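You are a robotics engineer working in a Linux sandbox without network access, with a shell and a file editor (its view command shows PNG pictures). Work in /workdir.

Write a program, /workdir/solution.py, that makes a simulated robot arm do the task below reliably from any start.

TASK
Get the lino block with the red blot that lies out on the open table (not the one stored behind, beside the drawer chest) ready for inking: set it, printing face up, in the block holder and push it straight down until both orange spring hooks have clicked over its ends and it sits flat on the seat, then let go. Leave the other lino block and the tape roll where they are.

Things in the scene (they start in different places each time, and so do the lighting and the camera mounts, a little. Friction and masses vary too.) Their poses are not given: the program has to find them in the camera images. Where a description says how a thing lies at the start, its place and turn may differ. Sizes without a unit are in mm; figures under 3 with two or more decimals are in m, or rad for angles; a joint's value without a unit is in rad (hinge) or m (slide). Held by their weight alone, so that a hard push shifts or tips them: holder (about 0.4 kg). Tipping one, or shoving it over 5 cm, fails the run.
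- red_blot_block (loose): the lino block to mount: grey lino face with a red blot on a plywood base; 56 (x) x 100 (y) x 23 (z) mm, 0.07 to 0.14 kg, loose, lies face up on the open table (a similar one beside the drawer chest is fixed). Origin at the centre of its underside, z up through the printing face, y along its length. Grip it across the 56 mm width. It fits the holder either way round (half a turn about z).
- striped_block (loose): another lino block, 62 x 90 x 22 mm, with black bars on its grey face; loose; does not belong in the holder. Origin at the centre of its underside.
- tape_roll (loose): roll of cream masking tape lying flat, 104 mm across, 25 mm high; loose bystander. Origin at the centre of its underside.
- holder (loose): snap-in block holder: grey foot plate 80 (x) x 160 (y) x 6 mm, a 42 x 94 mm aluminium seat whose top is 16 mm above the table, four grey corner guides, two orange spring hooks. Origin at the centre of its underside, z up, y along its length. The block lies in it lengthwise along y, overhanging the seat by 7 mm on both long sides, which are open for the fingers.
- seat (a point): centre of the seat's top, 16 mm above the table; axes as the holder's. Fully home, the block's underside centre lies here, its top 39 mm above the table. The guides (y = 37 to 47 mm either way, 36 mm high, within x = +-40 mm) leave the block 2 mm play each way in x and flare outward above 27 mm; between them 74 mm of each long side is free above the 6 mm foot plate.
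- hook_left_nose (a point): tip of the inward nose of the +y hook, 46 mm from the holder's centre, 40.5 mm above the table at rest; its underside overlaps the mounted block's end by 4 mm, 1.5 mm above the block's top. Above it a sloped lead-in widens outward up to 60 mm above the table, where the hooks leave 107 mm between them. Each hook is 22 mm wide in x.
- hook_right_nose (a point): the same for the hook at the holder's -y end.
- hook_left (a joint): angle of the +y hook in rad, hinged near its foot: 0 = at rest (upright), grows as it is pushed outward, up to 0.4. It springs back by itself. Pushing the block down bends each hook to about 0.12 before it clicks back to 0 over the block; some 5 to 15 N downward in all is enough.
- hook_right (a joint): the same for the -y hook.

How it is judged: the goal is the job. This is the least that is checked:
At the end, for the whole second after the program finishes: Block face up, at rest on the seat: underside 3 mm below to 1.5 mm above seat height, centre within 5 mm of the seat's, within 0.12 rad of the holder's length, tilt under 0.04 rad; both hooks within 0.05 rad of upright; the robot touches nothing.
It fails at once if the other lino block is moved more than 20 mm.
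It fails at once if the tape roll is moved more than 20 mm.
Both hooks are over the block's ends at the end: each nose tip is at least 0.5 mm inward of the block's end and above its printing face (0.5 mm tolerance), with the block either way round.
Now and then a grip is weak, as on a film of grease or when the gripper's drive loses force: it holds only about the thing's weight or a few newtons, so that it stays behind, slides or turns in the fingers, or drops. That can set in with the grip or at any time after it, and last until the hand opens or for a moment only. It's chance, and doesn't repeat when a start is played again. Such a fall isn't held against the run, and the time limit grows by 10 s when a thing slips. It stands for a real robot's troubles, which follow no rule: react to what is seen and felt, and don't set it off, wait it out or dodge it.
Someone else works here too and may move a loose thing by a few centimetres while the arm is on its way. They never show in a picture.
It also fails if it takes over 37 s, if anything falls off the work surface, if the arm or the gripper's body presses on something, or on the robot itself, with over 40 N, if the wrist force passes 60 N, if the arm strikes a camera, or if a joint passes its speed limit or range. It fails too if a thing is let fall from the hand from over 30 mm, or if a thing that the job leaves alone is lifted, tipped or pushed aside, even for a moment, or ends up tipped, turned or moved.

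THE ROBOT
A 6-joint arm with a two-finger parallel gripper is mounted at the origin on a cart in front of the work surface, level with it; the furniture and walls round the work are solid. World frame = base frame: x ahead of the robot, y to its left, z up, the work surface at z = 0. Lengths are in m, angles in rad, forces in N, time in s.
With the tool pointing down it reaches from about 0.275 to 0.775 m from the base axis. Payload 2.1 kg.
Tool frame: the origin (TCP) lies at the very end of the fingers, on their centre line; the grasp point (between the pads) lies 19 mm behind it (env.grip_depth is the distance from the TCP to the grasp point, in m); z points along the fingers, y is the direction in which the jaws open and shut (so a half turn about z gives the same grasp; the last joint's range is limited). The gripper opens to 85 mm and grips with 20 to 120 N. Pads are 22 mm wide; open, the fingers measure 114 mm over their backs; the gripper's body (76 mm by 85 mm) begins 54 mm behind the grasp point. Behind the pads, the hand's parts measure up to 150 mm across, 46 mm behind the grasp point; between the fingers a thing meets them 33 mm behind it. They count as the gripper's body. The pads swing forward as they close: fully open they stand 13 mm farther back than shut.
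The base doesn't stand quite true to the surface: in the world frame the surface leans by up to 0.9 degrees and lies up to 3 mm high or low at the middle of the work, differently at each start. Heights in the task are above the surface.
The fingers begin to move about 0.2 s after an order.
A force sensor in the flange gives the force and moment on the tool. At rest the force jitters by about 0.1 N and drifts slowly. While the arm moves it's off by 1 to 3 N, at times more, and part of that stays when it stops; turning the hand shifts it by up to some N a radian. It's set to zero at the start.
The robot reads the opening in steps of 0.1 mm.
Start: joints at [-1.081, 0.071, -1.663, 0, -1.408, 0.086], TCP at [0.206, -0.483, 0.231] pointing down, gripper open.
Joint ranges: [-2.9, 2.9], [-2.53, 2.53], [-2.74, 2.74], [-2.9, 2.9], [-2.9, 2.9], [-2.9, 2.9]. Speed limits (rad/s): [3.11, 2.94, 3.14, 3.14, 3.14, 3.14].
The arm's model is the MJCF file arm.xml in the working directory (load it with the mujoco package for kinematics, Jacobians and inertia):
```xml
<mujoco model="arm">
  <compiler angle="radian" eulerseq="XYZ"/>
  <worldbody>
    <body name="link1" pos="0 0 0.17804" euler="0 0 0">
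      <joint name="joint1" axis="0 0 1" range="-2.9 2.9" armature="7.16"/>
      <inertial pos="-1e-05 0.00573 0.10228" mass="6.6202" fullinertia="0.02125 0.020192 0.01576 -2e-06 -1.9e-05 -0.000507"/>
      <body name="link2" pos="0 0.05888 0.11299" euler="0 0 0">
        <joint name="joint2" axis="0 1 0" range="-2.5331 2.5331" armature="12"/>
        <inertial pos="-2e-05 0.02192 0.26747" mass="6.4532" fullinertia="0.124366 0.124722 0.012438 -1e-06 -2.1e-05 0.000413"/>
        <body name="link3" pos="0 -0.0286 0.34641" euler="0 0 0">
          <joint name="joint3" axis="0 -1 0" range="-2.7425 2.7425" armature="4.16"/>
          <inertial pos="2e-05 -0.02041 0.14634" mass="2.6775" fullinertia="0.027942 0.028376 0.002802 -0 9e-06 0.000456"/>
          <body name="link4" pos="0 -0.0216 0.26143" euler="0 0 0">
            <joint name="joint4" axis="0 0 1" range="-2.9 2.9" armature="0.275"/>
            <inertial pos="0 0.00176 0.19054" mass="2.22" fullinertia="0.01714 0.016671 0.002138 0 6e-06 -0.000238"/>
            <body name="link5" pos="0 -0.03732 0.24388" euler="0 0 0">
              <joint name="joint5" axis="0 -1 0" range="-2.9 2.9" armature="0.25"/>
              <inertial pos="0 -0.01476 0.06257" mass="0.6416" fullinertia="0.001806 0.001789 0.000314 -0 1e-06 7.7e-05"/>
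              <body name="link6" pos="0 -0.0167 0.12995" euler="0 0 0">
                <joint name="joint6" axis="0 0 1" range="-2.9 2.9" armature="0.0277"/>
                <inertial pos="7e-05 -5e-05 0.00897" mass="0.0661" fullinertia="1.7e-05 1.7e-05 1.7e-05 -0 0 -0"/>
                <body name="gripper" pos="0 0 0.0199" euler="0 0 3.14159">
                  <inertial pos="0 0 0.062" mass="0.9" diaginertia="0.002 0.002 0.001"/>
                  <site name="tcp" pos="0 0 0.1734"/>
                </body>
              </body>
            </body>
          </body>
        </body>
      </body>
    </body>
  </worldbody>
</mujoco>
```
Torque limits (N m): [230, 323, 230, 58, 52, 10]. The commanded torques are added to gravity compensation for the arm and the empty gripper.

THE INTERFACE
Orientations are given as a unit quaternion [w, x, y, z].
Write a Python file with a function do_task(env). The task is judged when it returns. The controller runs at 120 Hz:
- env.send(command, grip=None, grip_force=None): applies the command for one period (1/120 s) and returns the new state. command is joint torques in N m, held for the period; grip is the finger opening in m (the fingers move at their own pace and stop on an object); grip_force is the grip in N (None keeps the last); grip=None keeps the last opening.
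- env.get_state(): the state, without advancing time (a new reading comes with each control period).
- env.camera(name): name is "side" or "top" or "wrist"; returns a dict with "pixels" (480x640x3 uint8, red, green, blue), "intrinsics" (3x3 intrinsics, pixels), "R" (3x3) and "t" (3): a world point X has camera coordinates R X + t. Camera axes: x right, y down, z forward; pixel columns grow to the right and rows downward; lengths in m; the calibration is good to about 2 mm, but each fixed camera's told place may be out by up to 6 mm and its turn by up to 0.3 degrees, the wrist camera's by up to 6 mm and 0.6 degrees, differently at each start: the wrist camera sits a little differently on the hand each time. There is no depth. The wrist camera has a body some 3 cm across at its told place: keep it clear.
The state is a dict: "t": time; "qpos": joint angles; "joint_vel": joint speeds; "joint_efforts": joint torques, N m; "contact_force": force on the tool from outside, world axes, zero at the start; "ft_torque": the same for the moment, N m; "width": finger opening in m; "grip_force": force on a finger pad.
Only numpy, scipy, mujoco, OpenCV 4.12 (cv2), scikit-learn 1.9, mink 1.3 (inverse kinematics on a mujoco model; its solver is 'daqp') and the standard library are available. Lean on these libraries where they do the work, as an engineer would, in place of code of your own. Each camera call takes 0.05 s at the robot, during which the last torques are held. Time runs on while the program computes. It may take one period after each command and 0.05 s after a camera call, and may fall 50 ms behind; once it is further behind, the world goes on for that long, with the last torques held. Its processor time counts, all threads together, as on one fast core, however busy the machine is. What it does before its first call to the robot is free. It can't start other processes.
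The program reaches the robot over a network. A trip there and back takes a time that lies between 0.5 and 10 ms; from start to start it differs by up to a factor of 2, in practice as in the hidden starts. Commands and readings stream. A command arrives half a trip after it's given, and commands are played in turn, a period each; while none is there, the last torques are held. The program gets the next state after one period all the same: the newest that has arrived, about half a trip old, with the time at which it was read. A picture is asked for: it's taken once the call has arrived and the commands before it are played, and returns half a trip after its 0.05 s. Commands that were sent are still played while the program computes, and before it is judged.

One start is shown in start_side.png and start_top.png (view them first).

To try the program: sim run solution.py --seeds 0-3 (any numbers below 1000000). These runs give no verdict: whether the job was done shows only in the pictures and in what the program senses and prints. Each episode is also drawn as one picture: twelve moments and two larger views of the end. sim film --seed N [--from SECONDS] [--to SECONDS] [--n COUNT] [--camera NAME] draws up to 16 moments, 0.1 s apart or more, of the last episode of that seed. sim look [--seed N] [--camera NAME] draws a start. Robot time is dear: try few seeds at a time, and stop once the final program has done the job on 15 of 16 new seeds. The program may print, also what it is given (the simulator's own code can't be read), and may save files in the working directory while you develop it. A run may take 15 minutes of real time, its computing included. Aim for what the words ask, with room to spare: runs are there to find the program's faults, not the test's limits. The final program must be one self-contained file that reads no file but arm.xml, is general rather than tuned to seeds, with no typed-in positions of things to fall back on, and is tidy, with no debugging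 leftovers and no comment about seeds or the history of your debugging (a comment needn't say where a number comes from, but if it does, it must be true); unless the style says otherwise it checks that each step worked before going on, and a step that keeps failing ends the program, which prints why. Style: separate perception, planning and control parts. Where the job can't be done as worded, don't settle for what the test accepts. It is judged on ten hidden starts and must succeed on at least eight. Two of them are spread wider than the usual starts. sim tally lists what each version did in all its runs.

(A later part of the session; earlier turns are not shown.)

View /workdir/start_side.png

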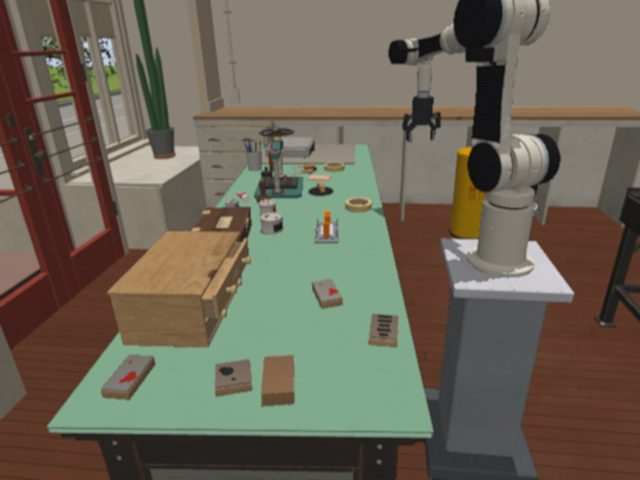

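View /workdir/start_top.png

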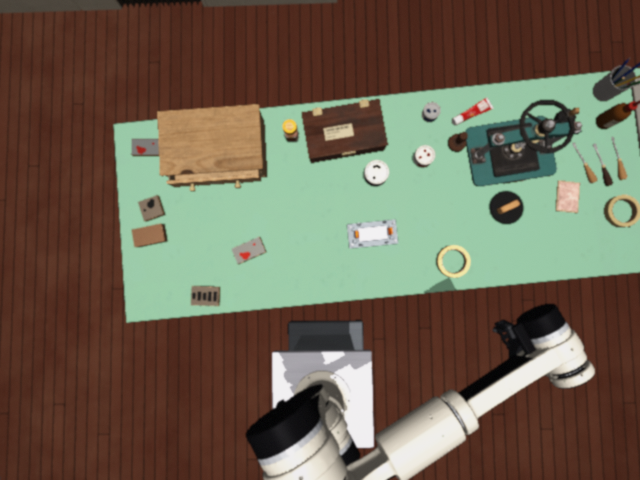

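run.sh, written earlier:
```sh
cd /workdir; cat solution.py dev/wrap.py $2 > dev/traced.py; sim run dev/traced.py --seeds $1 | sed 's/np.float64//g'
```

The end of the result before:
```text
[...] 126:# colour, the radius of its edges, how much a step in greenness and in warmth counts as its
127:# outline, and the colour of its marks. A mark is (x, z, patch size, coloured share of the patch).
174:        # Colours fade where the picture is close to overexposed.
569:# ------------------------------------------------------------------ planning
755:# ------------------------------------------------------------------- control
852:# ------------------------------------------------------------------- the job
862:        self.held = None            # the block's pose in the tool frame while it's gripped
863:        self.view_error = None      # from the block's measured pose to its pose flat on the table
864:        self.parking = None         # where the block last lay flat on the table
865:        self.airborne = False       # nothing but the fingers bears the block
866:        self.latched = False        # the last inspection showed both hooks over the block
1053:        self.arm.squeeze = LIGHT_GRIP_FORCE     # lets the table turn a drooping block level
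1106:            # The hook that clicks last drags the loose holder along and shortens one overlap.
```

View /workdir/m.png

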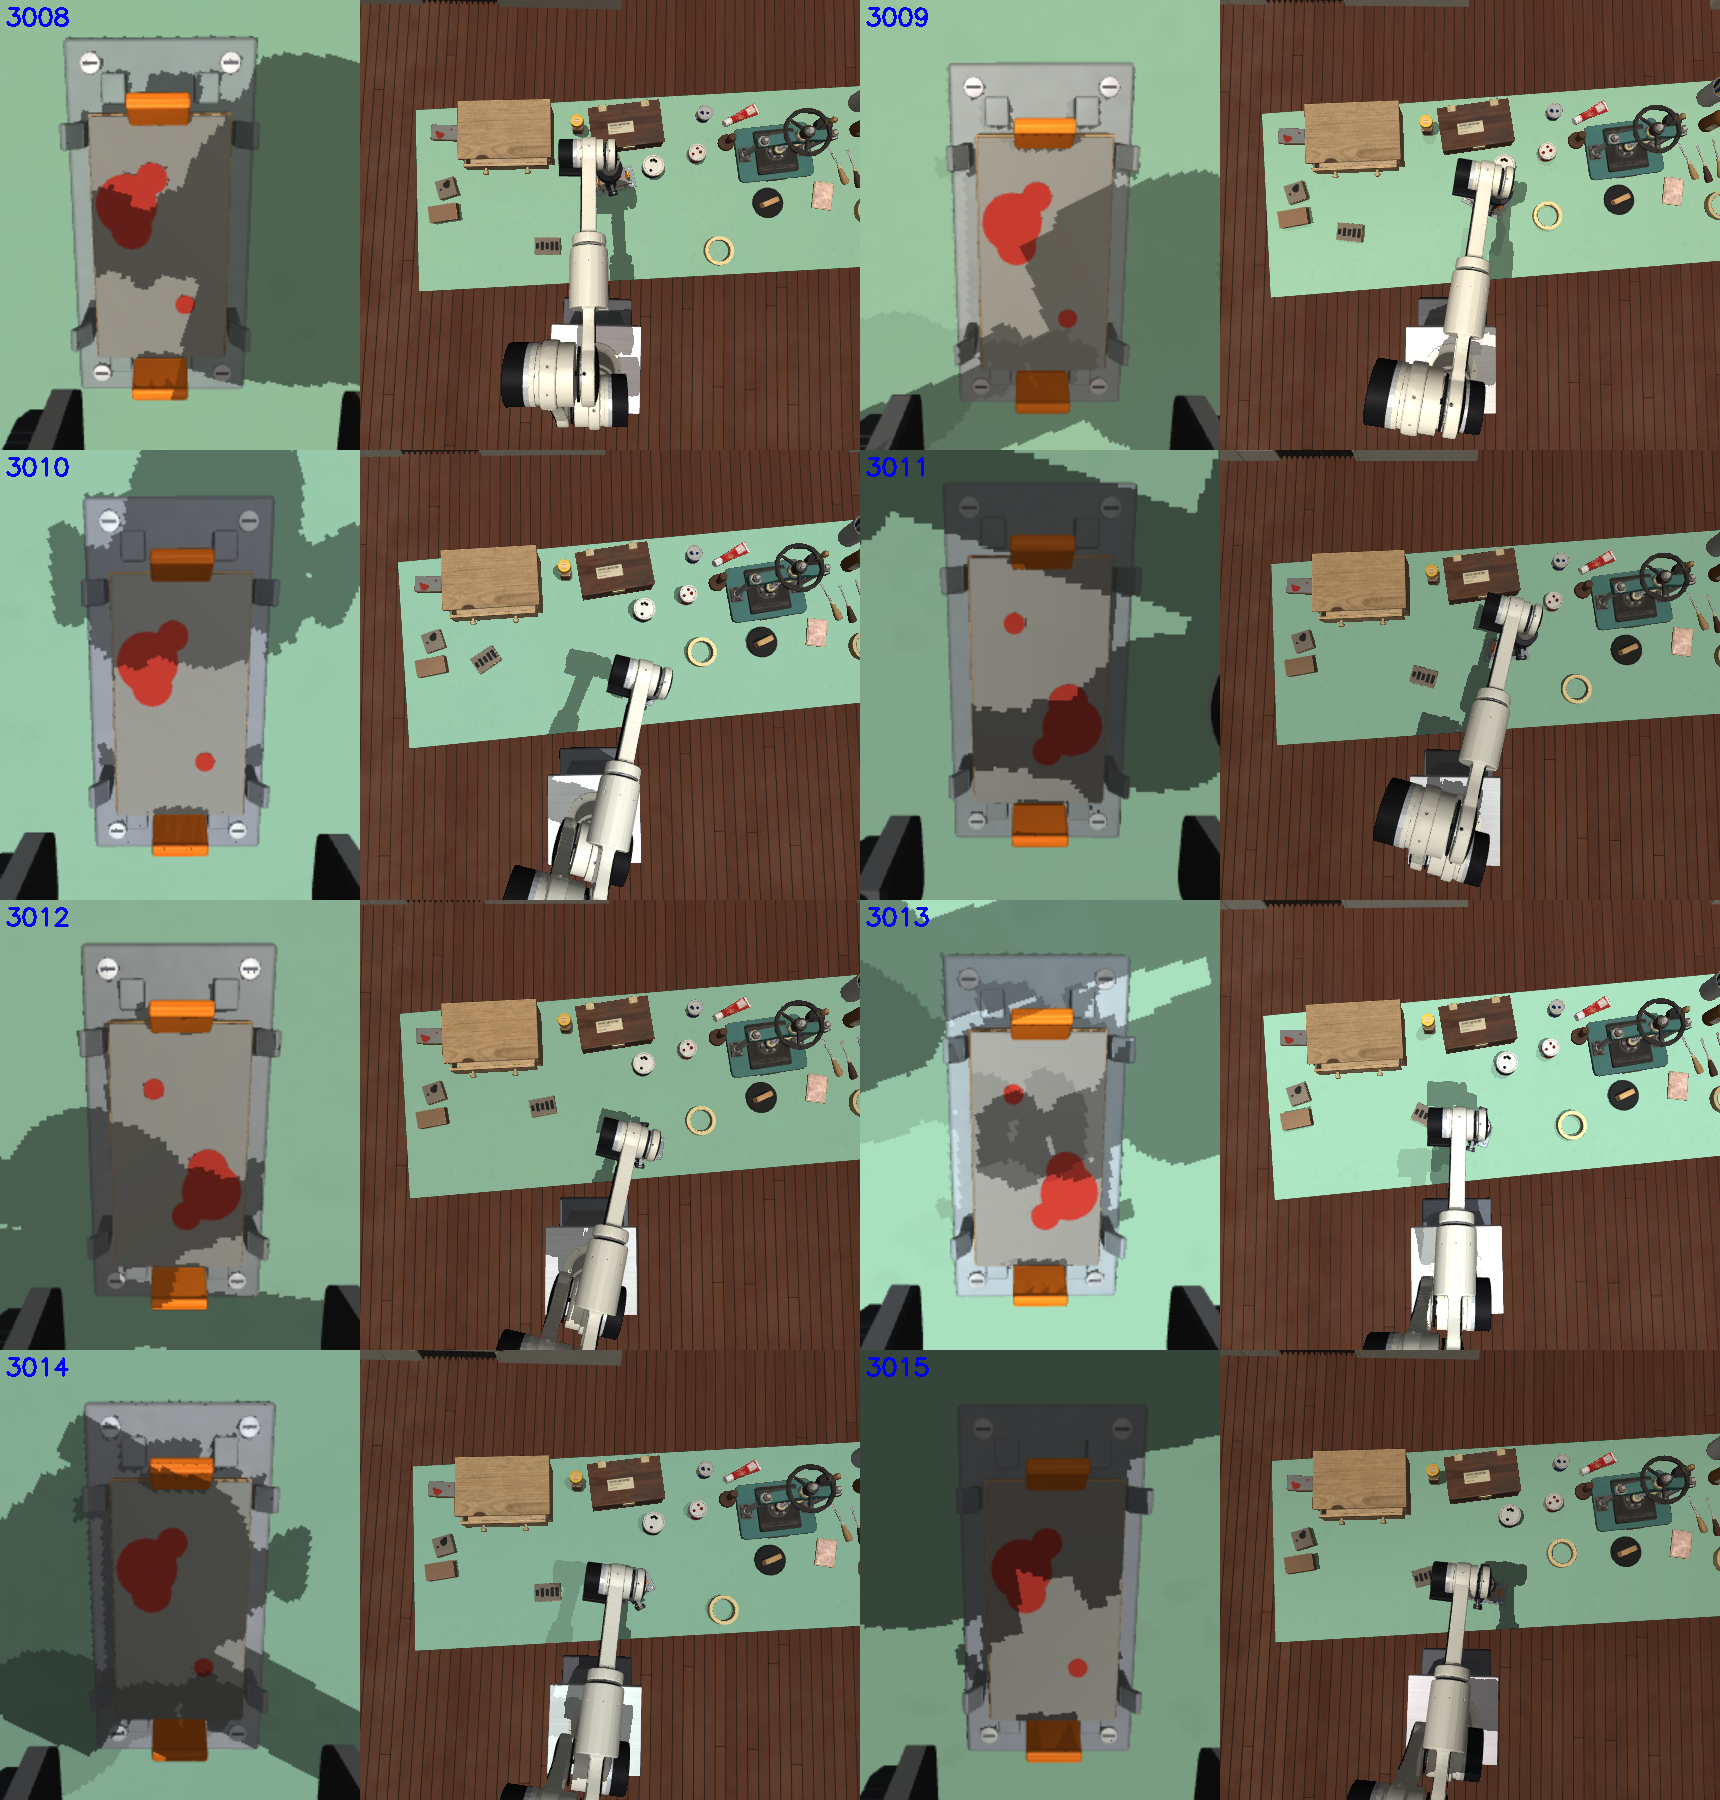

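```bash
cd /workdir; ls pics/*_1003.png pics/*_1001.png; python -c "
import cv2,glob,os,numpy as np
f=min(glob.glob('pics/film_*_1003.png'),key=os.path.getmtime); print(f)
cv2.imwrite('m.png',cv2.resize(cv2.imread(f)[225:675],None,fx=1.6,fy=1.6,interpolation=cv2.INTER_CUBIC))"; sim film --seed 1001 --from 8.5 --to 11.5 --n 12 --camera wrist
```

View /workdir/m.png

```text
pics/film_35_1001.png
pics/film_35_1003.png
pics/film_36_1003.png
pics/film_37_1003.png
pics/film_35_1003.png
picture: /workdir/pics/part_1_1001.png
```

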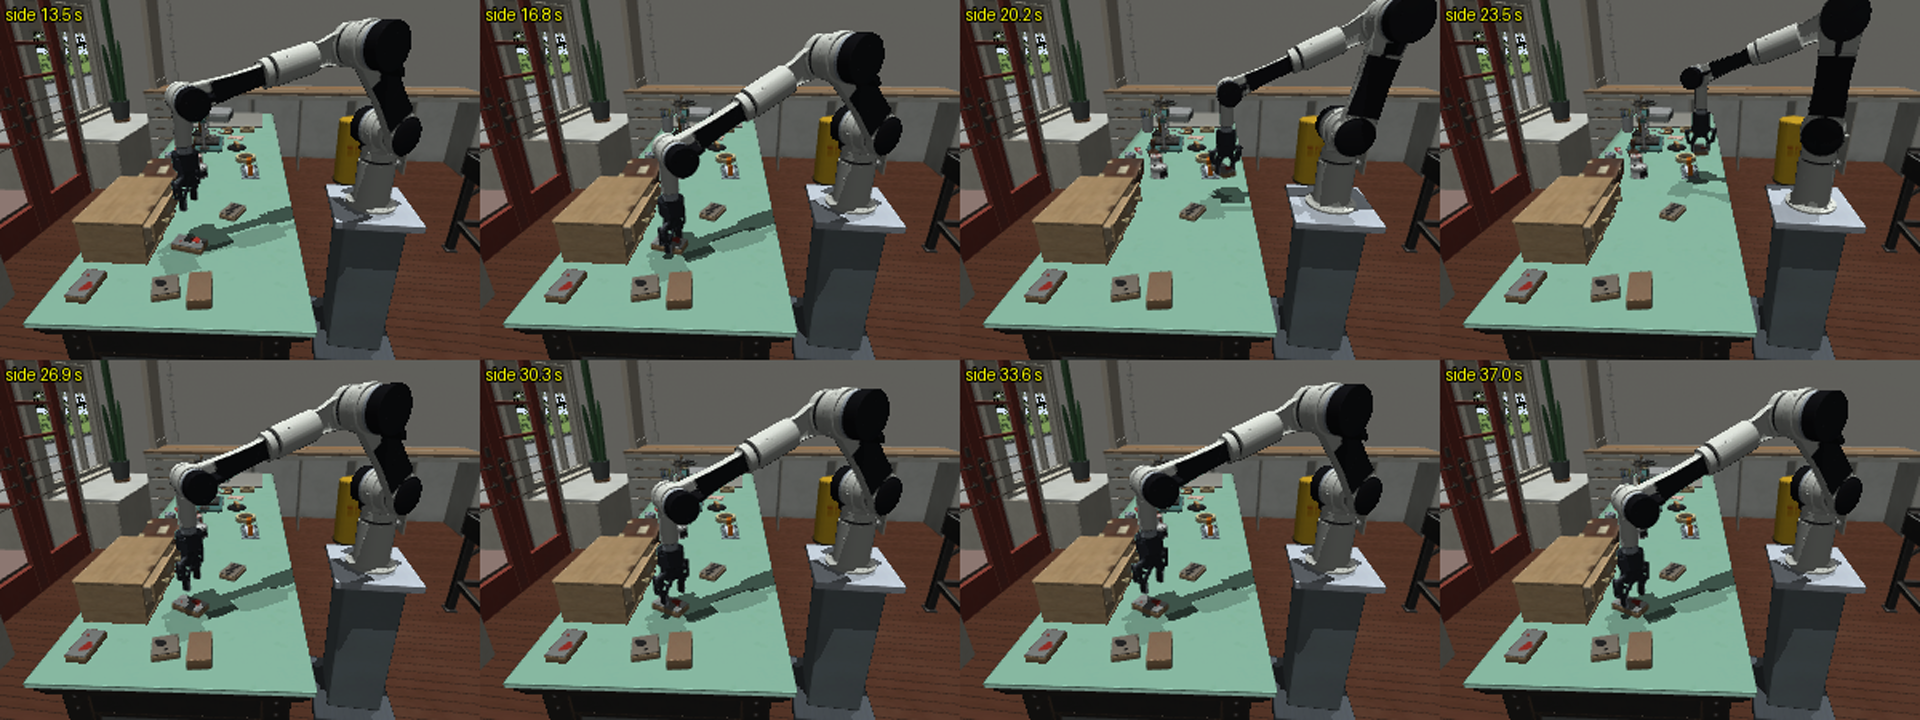

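```bash
cd /workdir; PYTHONPATH=dev python - <<'E'
from ed import edit
s=open('solution.py').read()
cut=lambda a,b:s[s.index(a):s.index(b)]
edit([(cut("    def put_back","    def line_up"),'''    def put_back(self):
        """Return the block to about where it lay and lower it until the table bears it."""
        parking = self.facing(self.parking)
        inward = -parking[:2, 3] / np.linalg.norm(parking[:2, 3])
        for distance in (0.0, 0.03, 0.06):
            place = self.scene.laid_flat(shift(*distance * inward) @ parking)
            goal = step_clear(limit_tilt(self.tool_for(place, -0.002)), self.obstacles)
            self.carry_to(at_height(self.arm.tool, LOOK_Z), 0.5)
            self.carry_around(at_height(goal, 0.1))
            self.arm.squeeze = LIGHT_GRIP_FORCE     # lets the table turn a drooping block level
            self.arm.move(at_height(goal, max(goal[2, 3], place[2, 3])), 1.8,
                          self.arm.force_guard(BUMP_FORCE))
            self.block = self.arm.tool @ self.held
            if lower_end_height(self.block, place) < 0.008:
                return
            self.arm.squeeze = GRIP_FORCE
        raise StepFailed("something stops the block above the table")

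'''),
(cut("    def carry_over","    def carry(self)"),'''    def carry_around(self, goal):
        start = self.arm.tool
        self.carry_to(goal, 0.4 + 2.8 * np.linalg.norm(goal[:3, 3] - start[:3, 3]),
                      plan_detour(start, goal, self.obstacles, True))

    def carry_over(self, place, height):
        self.carry_around(limit_tilt(self.tool_for(place, height)))

''')])
E
cat > dev/f_p.py <<'E'
_lu=Job.line_up; _n=[0]; _pb=Job.put_back
def _l(s):
    _lu(s); _n[0]+=1
    if _n[0]==1: raise StepFailed('forced')
def _p(s):
    _pb(s); print('put back',_f(relative(s.parking,s.block)))
Job.line_up=_l; Job.put_back=_p
E
bash dev/run.sh 1003 dev/f_p.py | grep -v "check_grip 0.0 "; bash dev/run.sh 5 dev/f_b.py | grep -v "check_grip 0.0 "; sim tally | tail -2
```

```text
seed 1003: ran (35.98 s, 2.23 s of it while the program computed)
  peaks (forces smoothed over 0.04 s; joint_speed as a share of its limit): {'wrist_N': 16.45, 'joint_speed': 0.71}; upsets: ['red_blot_block was moved 34 mm at 5.9 s']
  printed:
    3.9 study_holder None ([492.2, -251.6, -1.5, -80.4, -0.2, 0.1], ([-1.5, -3.3, 0.1, 0.1, 0.3, 0.1], [-0.7, 0.4, -0.1]), (57.1))
    7.2 study_block None ([614.2, 363.1, 0.6, 170.0, -0.1, -0.2], ([-1.7, -3.0, 0.0, 0.2, 0.4, 0.1], [-1.0, 0.3, -0.3]))
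    11.4 grasp None ([-15.5, -0.0, -0.4, -0.1, -0.0, -0.0], 0.053958)
    15.8 line_up EXC StepFailed('forced')
    22.0 inspect False ([622.1, -176.6, 0.0, 70.1, -0.0, 0.0], [492.8, -251.8, -1.4, 99.6, 0.1, -0.2], array([nan, nan]))
    Not mounted at 22.0 s: forced.
    24.9 grasp None ([0.0, -0.1, -0.5, -0.0, 0.0, 0.0], 0.053958)
    29.4 line_up None [492.7, -251.8, -1.4, 99.7, 0.1, -0.2]
    32.7 insert None [-0.3, -0.0, 14.2, 0.0, 0.0, 0.0]
    34.4 inspect True ([-1.0, -0.8, 13.4, 0.3, -1.7, -0.9], [492.2, -251.4, -1.4, 99.6, 0.1, -0.2], array([57.2, 57. ]))
    Done: the block sits on the seat and both hooks have sprung back over it.
    data/r27.pkl
seed 1003 drawn, picture: /workdir/pics/film_63_1003.png
1 run
seed 5: ran (32.81 s, 3.08 s of it while the program computed)
  peaks (forces smoothed over 0.04 s; joint_speed as a share of its limit): {'wrist_N': 17.23, 'joint_speed': 0.71}
  printed:
    3.6 study_holder None ([559.1, -101.9, -2.1, 77.4, 0.5, -0.0], ([-3.5, 3.4, -0.4, -0.2, 0.2, 0.1], [-2.0, 0.8, -0.3]), (57.2))
    5.2 study_block None ([497.7, 90.6, -0.5, 13.8, 0.1, 0.5], ([-3.3, 3.5, -0.3, -0.1, 0.1, 0.1], [-1.6, 0.9, 0.0]))
    8.3 grasp None ([0.2, 0.7, -0.4, -0.1, 0.0, 0.0], 0.05382)
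    FAULT 9.9917 [0.12  0.07  0.084]
    10.6 line_up EXC StepFailed('the block dropped on the way')
    12.3 inspect False ([8.2, 86.9, 2.8, 31.6, -1.0, -6.9], [559.3, -102.1, -2.2, 77.3, 0.5, 0.1], array([57.5, 57. ]))
    Not mounted at 12.3 s: the block dropped on the way.
    16.3 grasp None ([0.3, 0.6, -2.5, -0.4, 0.2, 0.1], 0.054924)
    16.8 check_grip 0.012377595590766689 [0.5, 0.8, -14.6, -0.4, -0.1, 0.6]
    18.9 inspect False ([7.7, 87.8, 1.8, 31.1, -1.3, -5.9], [559.6, -102.8, -2.2, 77.4, 0.5, 0.1], array([57.2, 57.2]))
    Not mounted at 18.9 s: the block slipped as it was lifted.
    22.2 grasp None ([0.5, 0.8, -2.7, -0.3, 0.1, 0.7], 0.053682)
    25.0 line_up None [559.1, -101.9, -2.2, 77.3, 0.5, 0.1]
    29.4 insert None [0.1, 0.1, 15.8, -0.0, 0.0, 0.1]
    31.1 inspect True ([-0.4, 0.1, 14.1, 0.1, -1.6, 0.0], [559.6, -100.5, -2.2, 77.3, 0.5, 0.1], array([57.5, 57. ]))
    Done: the block sits on the seat and both hooks have sprung back over it.
    data/r28.pkl
seed 5 drawn, picture: /workdir/pics/film_64_5.png
1 run
version 20, dev/traced.py: 1 runs, on seeds 5; peak wrist force 17 N, highest fall 19 mm, largest shift of a thing to be left alone 0 mm
The program as it stands hasn't run.
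```

```bash
cd /workdir; sim tally | tail -3; python dev/show.py 27 6
```

View /workdir/p.png

```text
version 19, dev/traced.py: 1 runs, on seeds 1003; peak wrist force 16 N, highest fall 14 mm, largest shift of a thing to be left alone 0 mm
version 20, dev/traced.py: 1 runs, on seeds 5; peak wrist force 17 N, highest fall 19 mm, largest shift of a thing to be left alone 0 mm
The program as it stands hasn't run.
```

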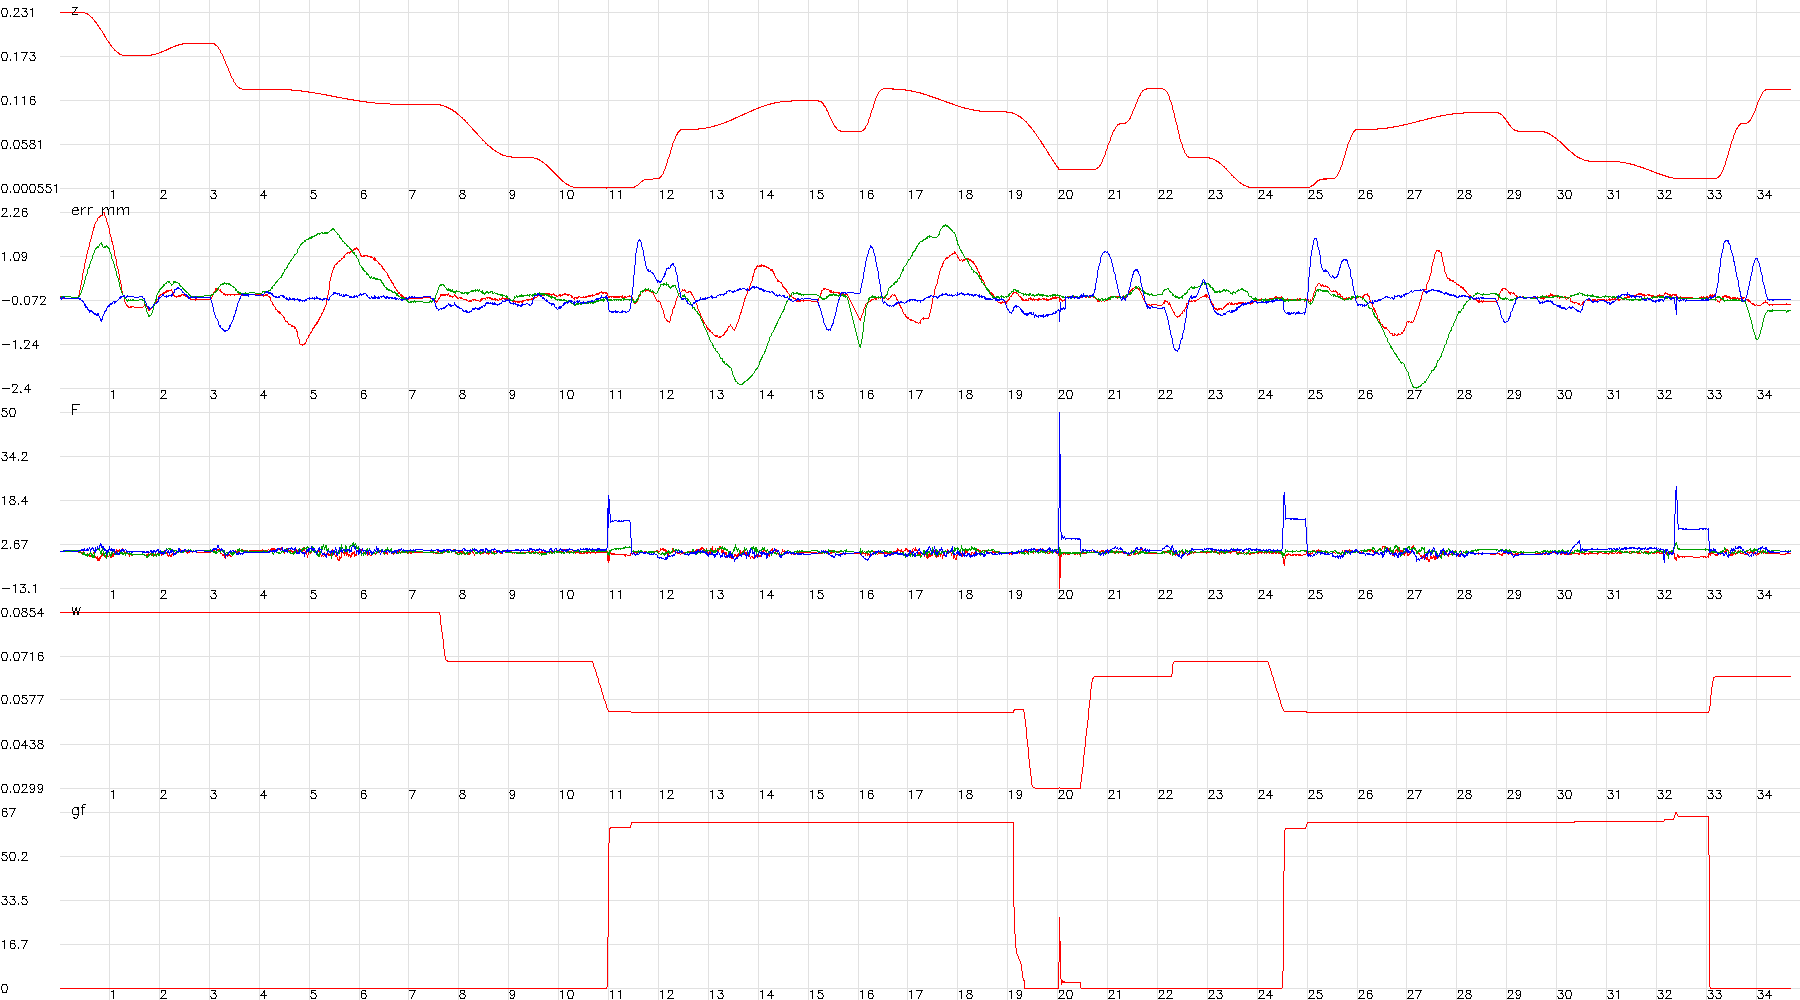

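```bash
cd /workdir; PYTHONPATH=dev python - <<'E'
from ed import edit
edit([("""            self.arm.squeeze = LIGHT_GRIP_FORCE     # lets the table turn a drooping block level
""","""            touched = self.arm.force_guard(BUMP_FORCE)
"""),
("""place[2, 3])), 1.8,
                          self.arm.force_guard(BUMP_FORCE))""","""place[2, 3])), 1.8,
                          lambda: touched() or self.arm.lost_grip())"""),
("""            if lower_end_height(self.block, place) < 0.008:
                return
            self.arm.squeeze = GRIP_FORCE
""","""            if self.arm.lost_grip() or lower_end_height(self.block, place) < 0.008:
                return
"""),
("move_to(SEAT_Z - 0.004, 0.015)","move_to(SEAT_Z - 0.005, 0.015)")])
E
bash dev/run.sh 1003 dev/f_p.py | grep -v "check_grip 0.0 "; sim tally | tail -2
```

```text
seed 1003: ran (36.89 s, 2.95 s of it while the program computed)
  peaks (forces smoothed over 0.04 s; joint_speed as a share of its limit): {'wrist_N': 16.1, 'joint_speed': 0.71}; upsets: ['red_blot_block was moved 34 mm at 6.3 s']
  printed:
    4.2 study_holder None ([492.2, -251.6, -1.5, -80.4, -0.2, 0.1], ([-1.4, -3.4, 0.1, 0.0, 0.3, 0.1], [-0.7, 0.4, -0.1]), (57.1))
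    7.6 study_block None ([614.2, 363.1, 0.7, 170.0, -0.1, -0.2], ([-1.7, -3.1, 0.0, 0.1, 0.4, 0.1], [-1.0, 0.3, -0.3]))
    11.9 grasp None ([-15.7, -0.1, -0.4, -0.1, 0.0, -0.0], 0.053958)
    16.5 line_up EXC StepFailed('forced')
    put back [24.5, -17.2, 0.2, -0.0, -0.0, 0.0]
    23.0 inspect False ([610.3, -206.3, 0.0, 70.4, -0.0, 0.0], [492.8, -251.9, -1.4, 99.7, 0.1, -0.2], array([nan, nan]))
    Not mounted at 23.0 s: forced.
    25.9 grasp None ([0.1, -0.2, -0.4, -0.0, 0.0, -0.0], 0.053958)
    30.4 line_up None [492.7, -251.8, -1.4, 99.6, 0.1, -0.2]
    33.6 insert None [-0.2, 0.1, 14.5, 0.0, 0.0, 0.0]
    35.3 inspect True ([-0.9, -0.3, 13.6, 0.2, -1.7, -0.0], [492.2, -251.4, -1.4, 99.6, 0.1, -0.2], array([57.2, 56.8]))
    Done: the block sits on the seat and both hooks have sprung back over it.
    data/r29.pkl
seed 1003 drawn, picture: /workdir/pics/film_65_1003.png
1 run
version 21, dev/traced.py: 1 runs, on seeds 1003; peak wrist force 16 N, highest fall 0 mm, largest shift of a thing to be left alone 0 mm
The program as it stands hasn't run.
```

```bash
cd /workdir; awk 'length>100' solution.py; sim run solution.py --seeds 4000-4007 | grep -v -e drawn -e printed; python dev/ends.py 4000 4007
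```

View /workdir/m.png

```text
seed 4000: ran (18.39 s, 2.22 s of it while the program computed)
  peaks (forces smoothed over 0.04 s; joint_speed as a share of its limit): {'wrist_N': 17.45, 'joint_speed': 0.71}; upsets: ['red_blot_block was moved 28 mm at 4.9 s']
    Done: the block sits on the seat and both hooks have sprung back over it.
seed 4001: ran (18.46 s, 2.48 s of it while the program computed)
  peaks (forces smoothed over 0.04 s; joint_speed as a share of its limit): {'wrist_N': 19.26, 'joint_speed': 0.71}
    Done: the block sits on the seat and both hooks have sprung back over it.
seed 4002: ran (19.2 s, 2.58 s of it while the program computed)
  peaks (forces smoothed over 0.04 s; joint_speed as a share of its limit): {'wrist_N': 17.81, 'joint_speed': 0.69}; upsets: ['red_blot_block was moved 17 mm at 1.5 s']
    Done: the block sits on the seat and both hooks have sprung back over it.
seed 4003: ran (19.51 s, 2.35 s of it while the program computed)
  peaks (forces smoothed over 0.04 s; joint_speed as a share of its limit): {'wrist_N': 18.29, 'joint_speed': 0.71}
    Done: the block sits on the seat and both hooks have sprung back over it.
seed 4004: ran (19.33 s, 2.16 s of it while the program computed)
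  peaks (forces smoothed over 0.04 s; joint_speed as a share of its limit): {'wrist_N': 16.56, 'joint_speed': 0.7}; upsets: ['red_blot_block was moved 32 mm at 4.9 s']
    Done: the block sits on the seat and both hooks have sprung back over it.
seed 4005: ran (20.75 s, 2.52 s of it while the program computed)
  peaks (forces smoothed over 0.04 s; joint_speed as a share of its limit): {'wrist_N': 17.4, 'joint_speed': 0.71}
    Done: the block sits on the seat and both hooks have sprung back over it.
seed 4006: ran (18.82 s, 2.07 s of it while the program computed)
  peaks (forces smoothed over 0.04 s; joint_speed as a share of its limit): {'wrist_N': 16.95, 'joint_speed': 0.71}
    Done: the block sits on the seat and both hooks have sprung back over it.
seed 4007: ran (17.68 s, 2.11 s of it while the program computed)
  peaks (forces smoothed over 0.04 s; joint_speed as a share of its limit): {'wrist_N': 15.88, 'joint_speed': 0.69}; upsets: ['red_blot_block was moved 26 mm at 3.1 s']
    Done: the block sits on the seat and both hooks have sprung back over it.
8 run
```

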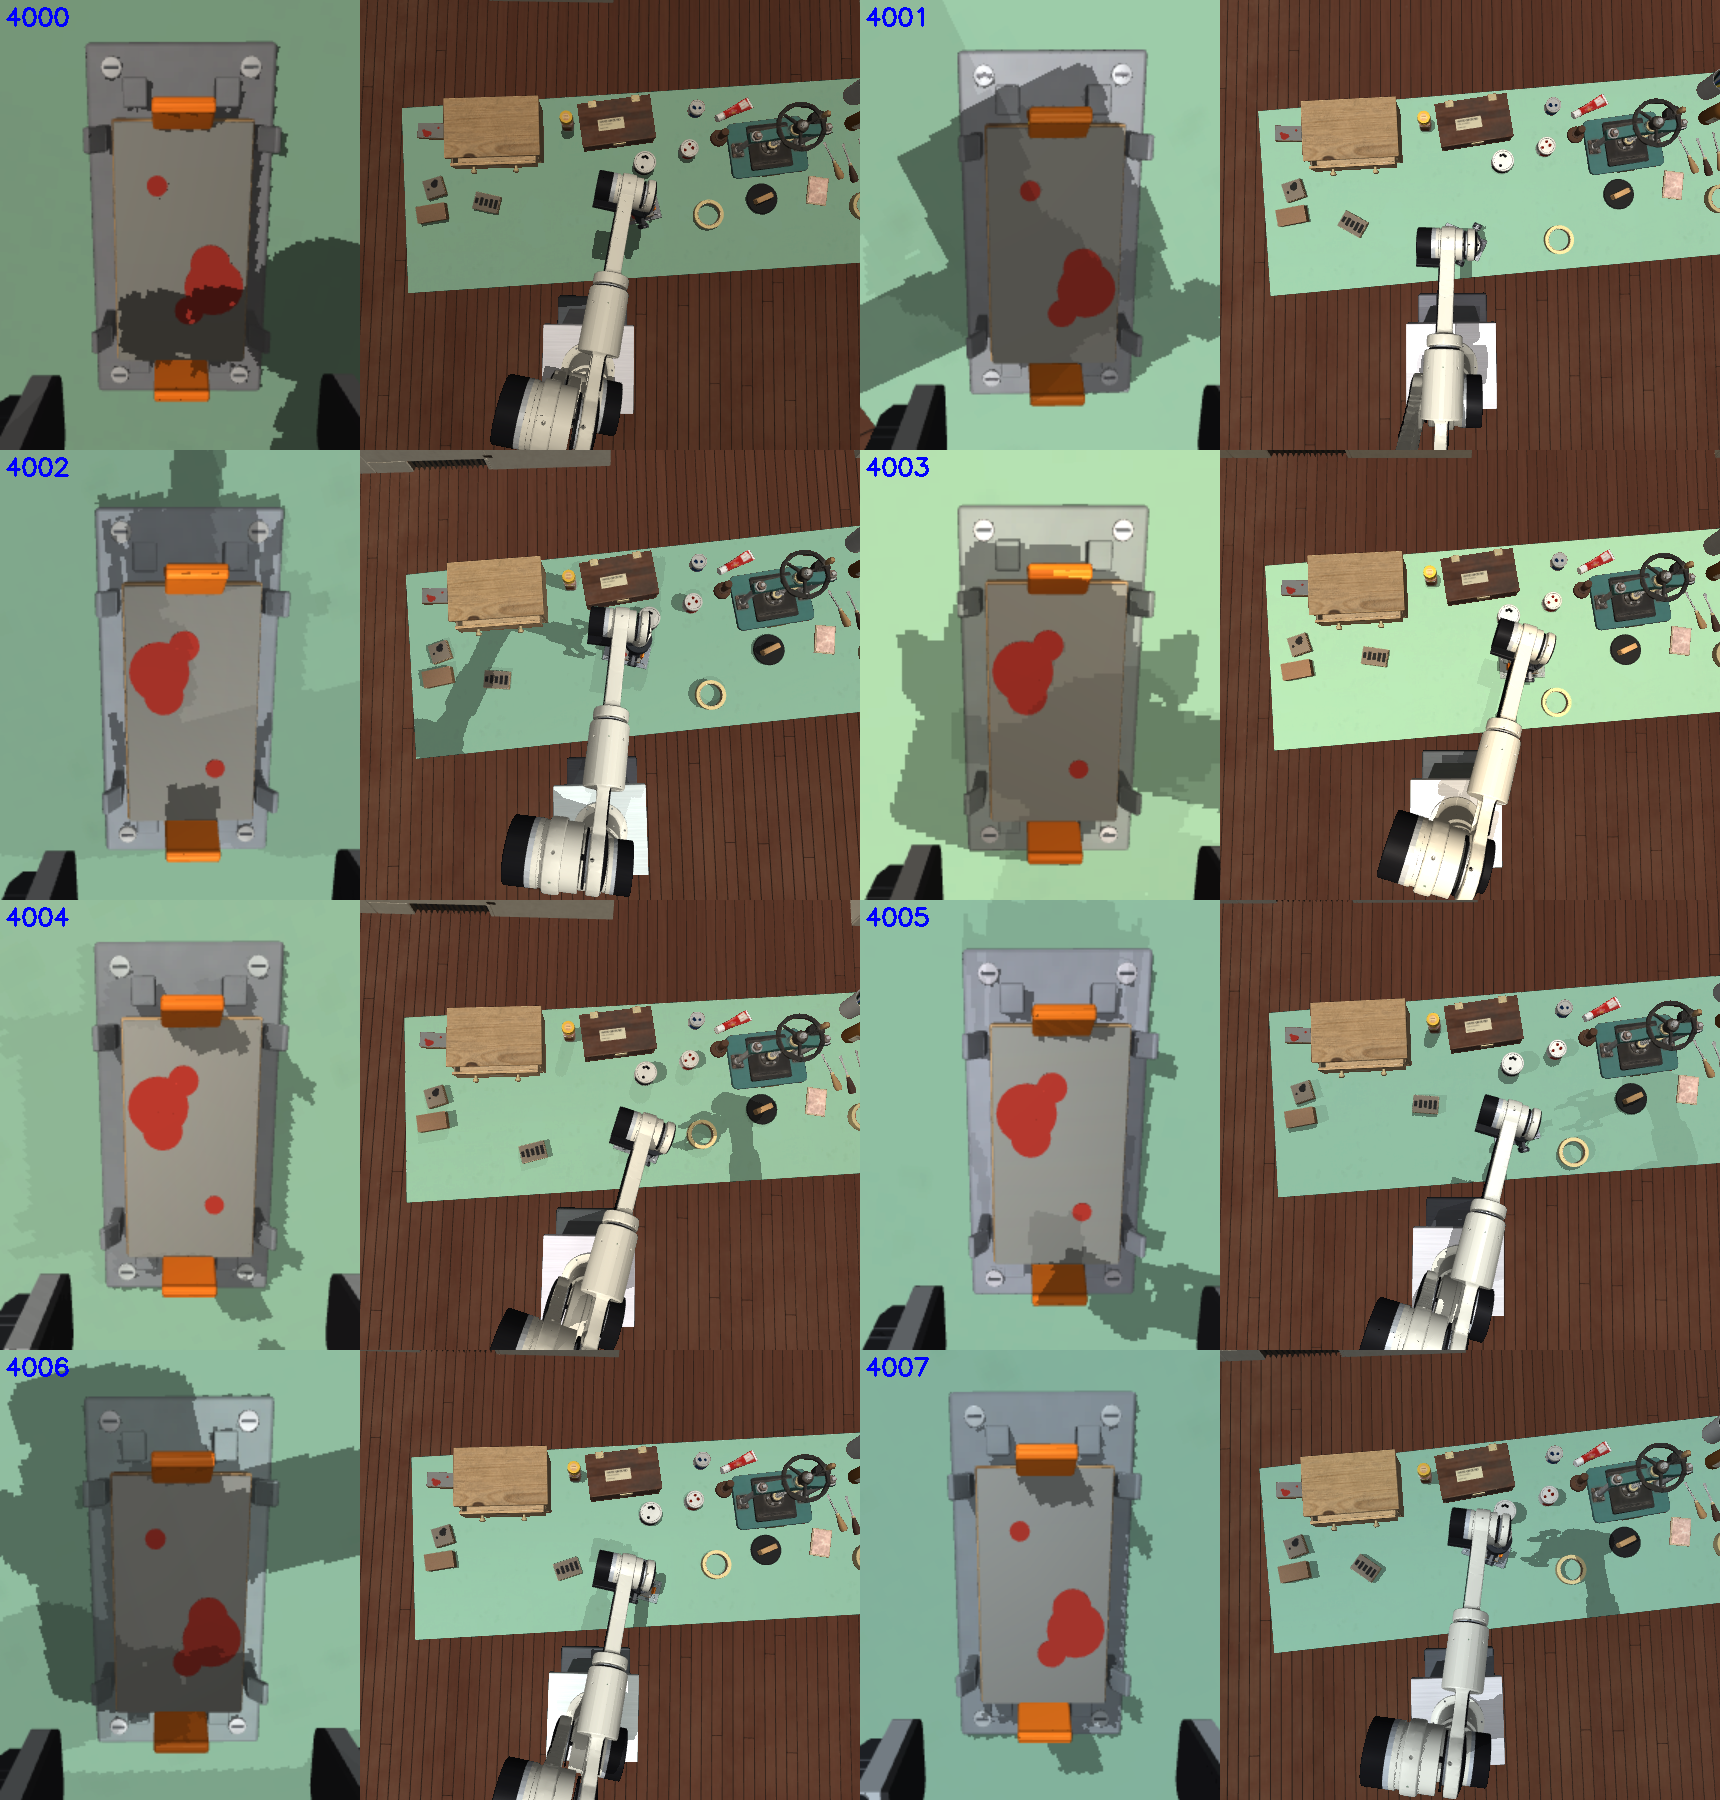

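```bash
cd /workdir; sim run solution.py --seeds 4008-4015 | grep -v -e drawn -e printed; python dev/ends.py 4008 4015; sim tally | tail -1
```

View /workdir/m.png

```text
seed 4008: ran (20.95 s, 2.9 s of it while the program computed)
  peaks (forces smoothed over 0.04 s; joint_speed as a share of its limit): {'wrist_N': 20.02, 'joint_speed': 0.71}; upsets: ['red_blot_block was moved 23 mm at 5.6 s']
    Done: the block sits on the seat and both hooks have sprung back over it.
seed 4009: ran (25.17 s, 2.2 s of it while the program computed)
  peaks (forces smoothed over 0.04 s; joint_speed as a share of its limit): {'wrist_N': 10.67, 'joint_speed': 0.71}
    Not mounted at 8.8 s: the hand met something above the block.
    Not mounted at 11.7 s: the hand met something above the block.
    Not mounted at 14.7 s: the hand met something above the block.
    Not mounted at 17.7 s: the hand met something above the block.
    Not mounted at 20.7 s: the hand met something above the block.
    Not mounted at 23.7 s: the hand met something above the block.
    Stopped: 6 attempts failed; the hand met something above the block.
seed 4010: ran (21.82 s, 2.79 s of it while the program computed)
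  peaks (forces smoothed over 0.04 s; joint_speed as a share of its limit): {'wrist_N': 18.06, 'joint_speed': 0.71}; upsets: ['red_blot_block was moved 19 mm at 5.6 s']
    Done: the block sits on the seat and both hooks have sprung back over it.
seed 4011: ran (21.92 s, 2.52 s of it while the program computed)
  peaks (forces smoothed over 0.04 s; joint_speed as a share of its limit): {'wrist_N': 17.03, 'joint_speed': 0.71}; upsets: ['red_blot_block was moved 21 mm at 5.0 s']
    Done: the block sits on the seat and both hooks have sprung back over it.
seed 4012: ran (19.62 s, 2.46 s of it while the program computed)
  peaks (forces smoothed over 0.04 s; joint_speed as a share of its limit): {'wrist_N': 18.52, 'joint_speed': 0.7}
    Done: the block sits on the seat and both hooks have sprung back over it.
seed 4013: ran (20.73 s, 2.79 s of it while the program computed)
  peaks (forces smoothed over 0.04 s; joint_speed as a share of its limit): {'wrist_N': 18.84, 'joint_speed': 0.71}
    Done: the block sits on the seat and both hooks have sprung back over it.
seed 4014: ran (18.44 s, 2.42 s of it while the program computed)
  peaks (forces smoothed over 0.04 s; joint_speed as a share of its limit): {'wrist_N': 16.13, 'joint_speed': 0.71}; upsets: ['red_blot_block was moved 34 mm at 4.9 s']
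    Done: the block sits on the seat and both hooks have sprung back over it.
seed 4015: ran (18.69 s, 2.32 s of it while the program computed)
  peaks (forces smoothed over 0.04 s; joint_speed as a share of its limit): {'wrist_N': 16.19, 'joint_speed': 0.71}
    Done: the block sits on the seat and both hooks have sprung back over it.
8 run
version 22, solution.py as it stands: 16 runs, on seeds 4000-4015; peak wrist force 20 N, highest fall 0 mm, largest shift of a thing to be left alone 0 mm
```

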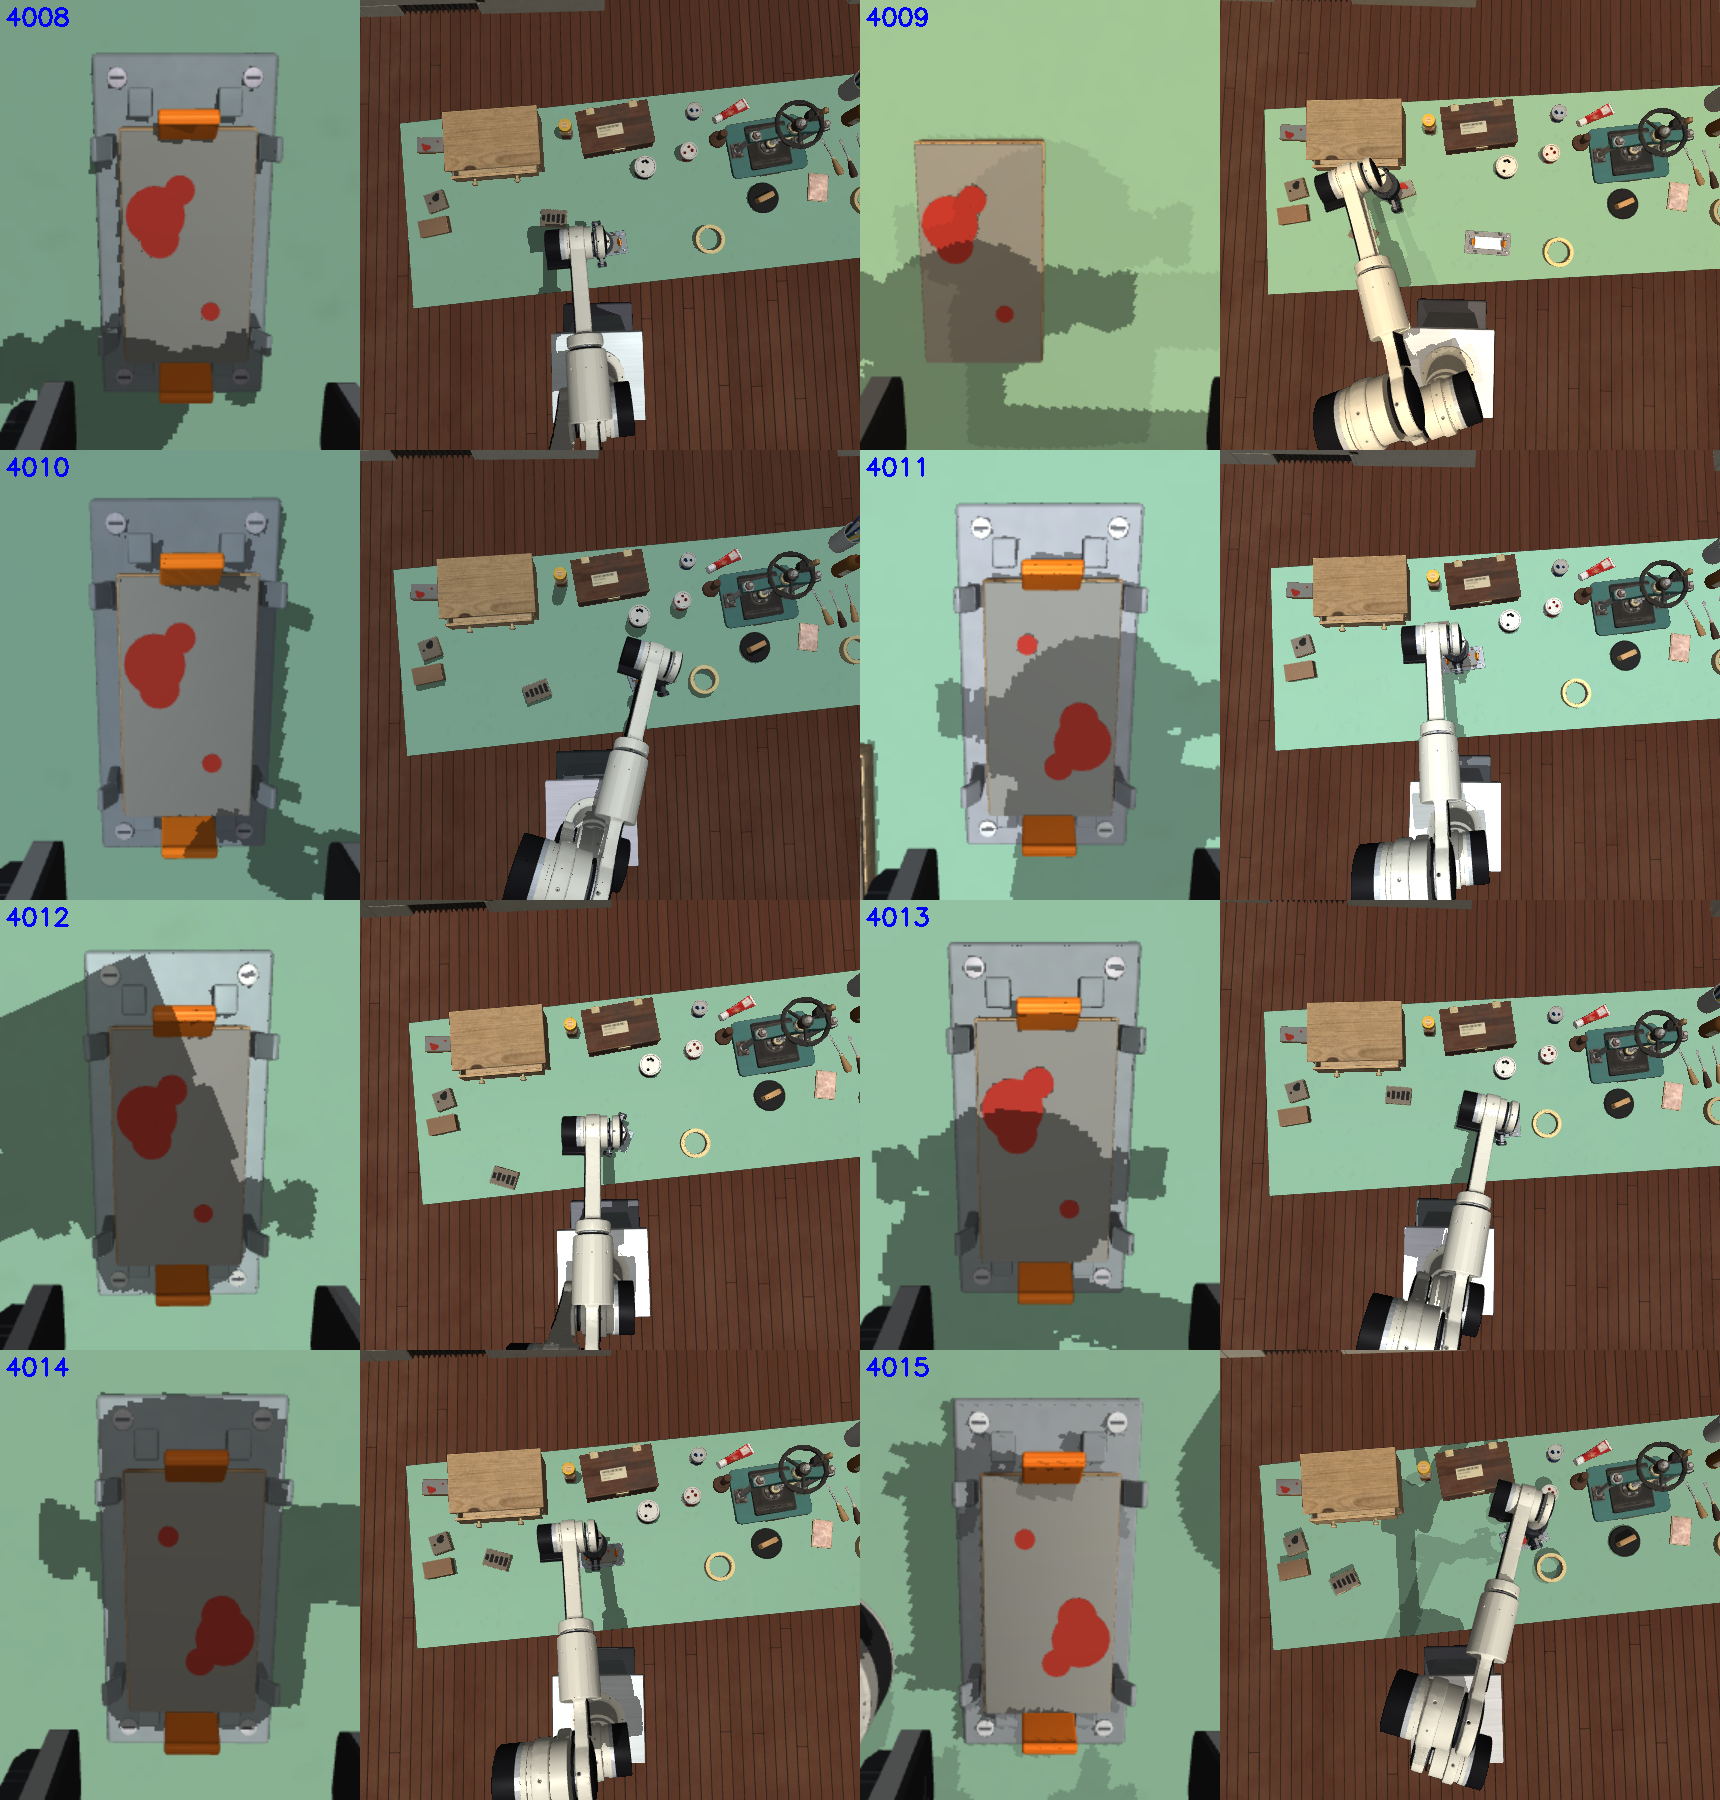

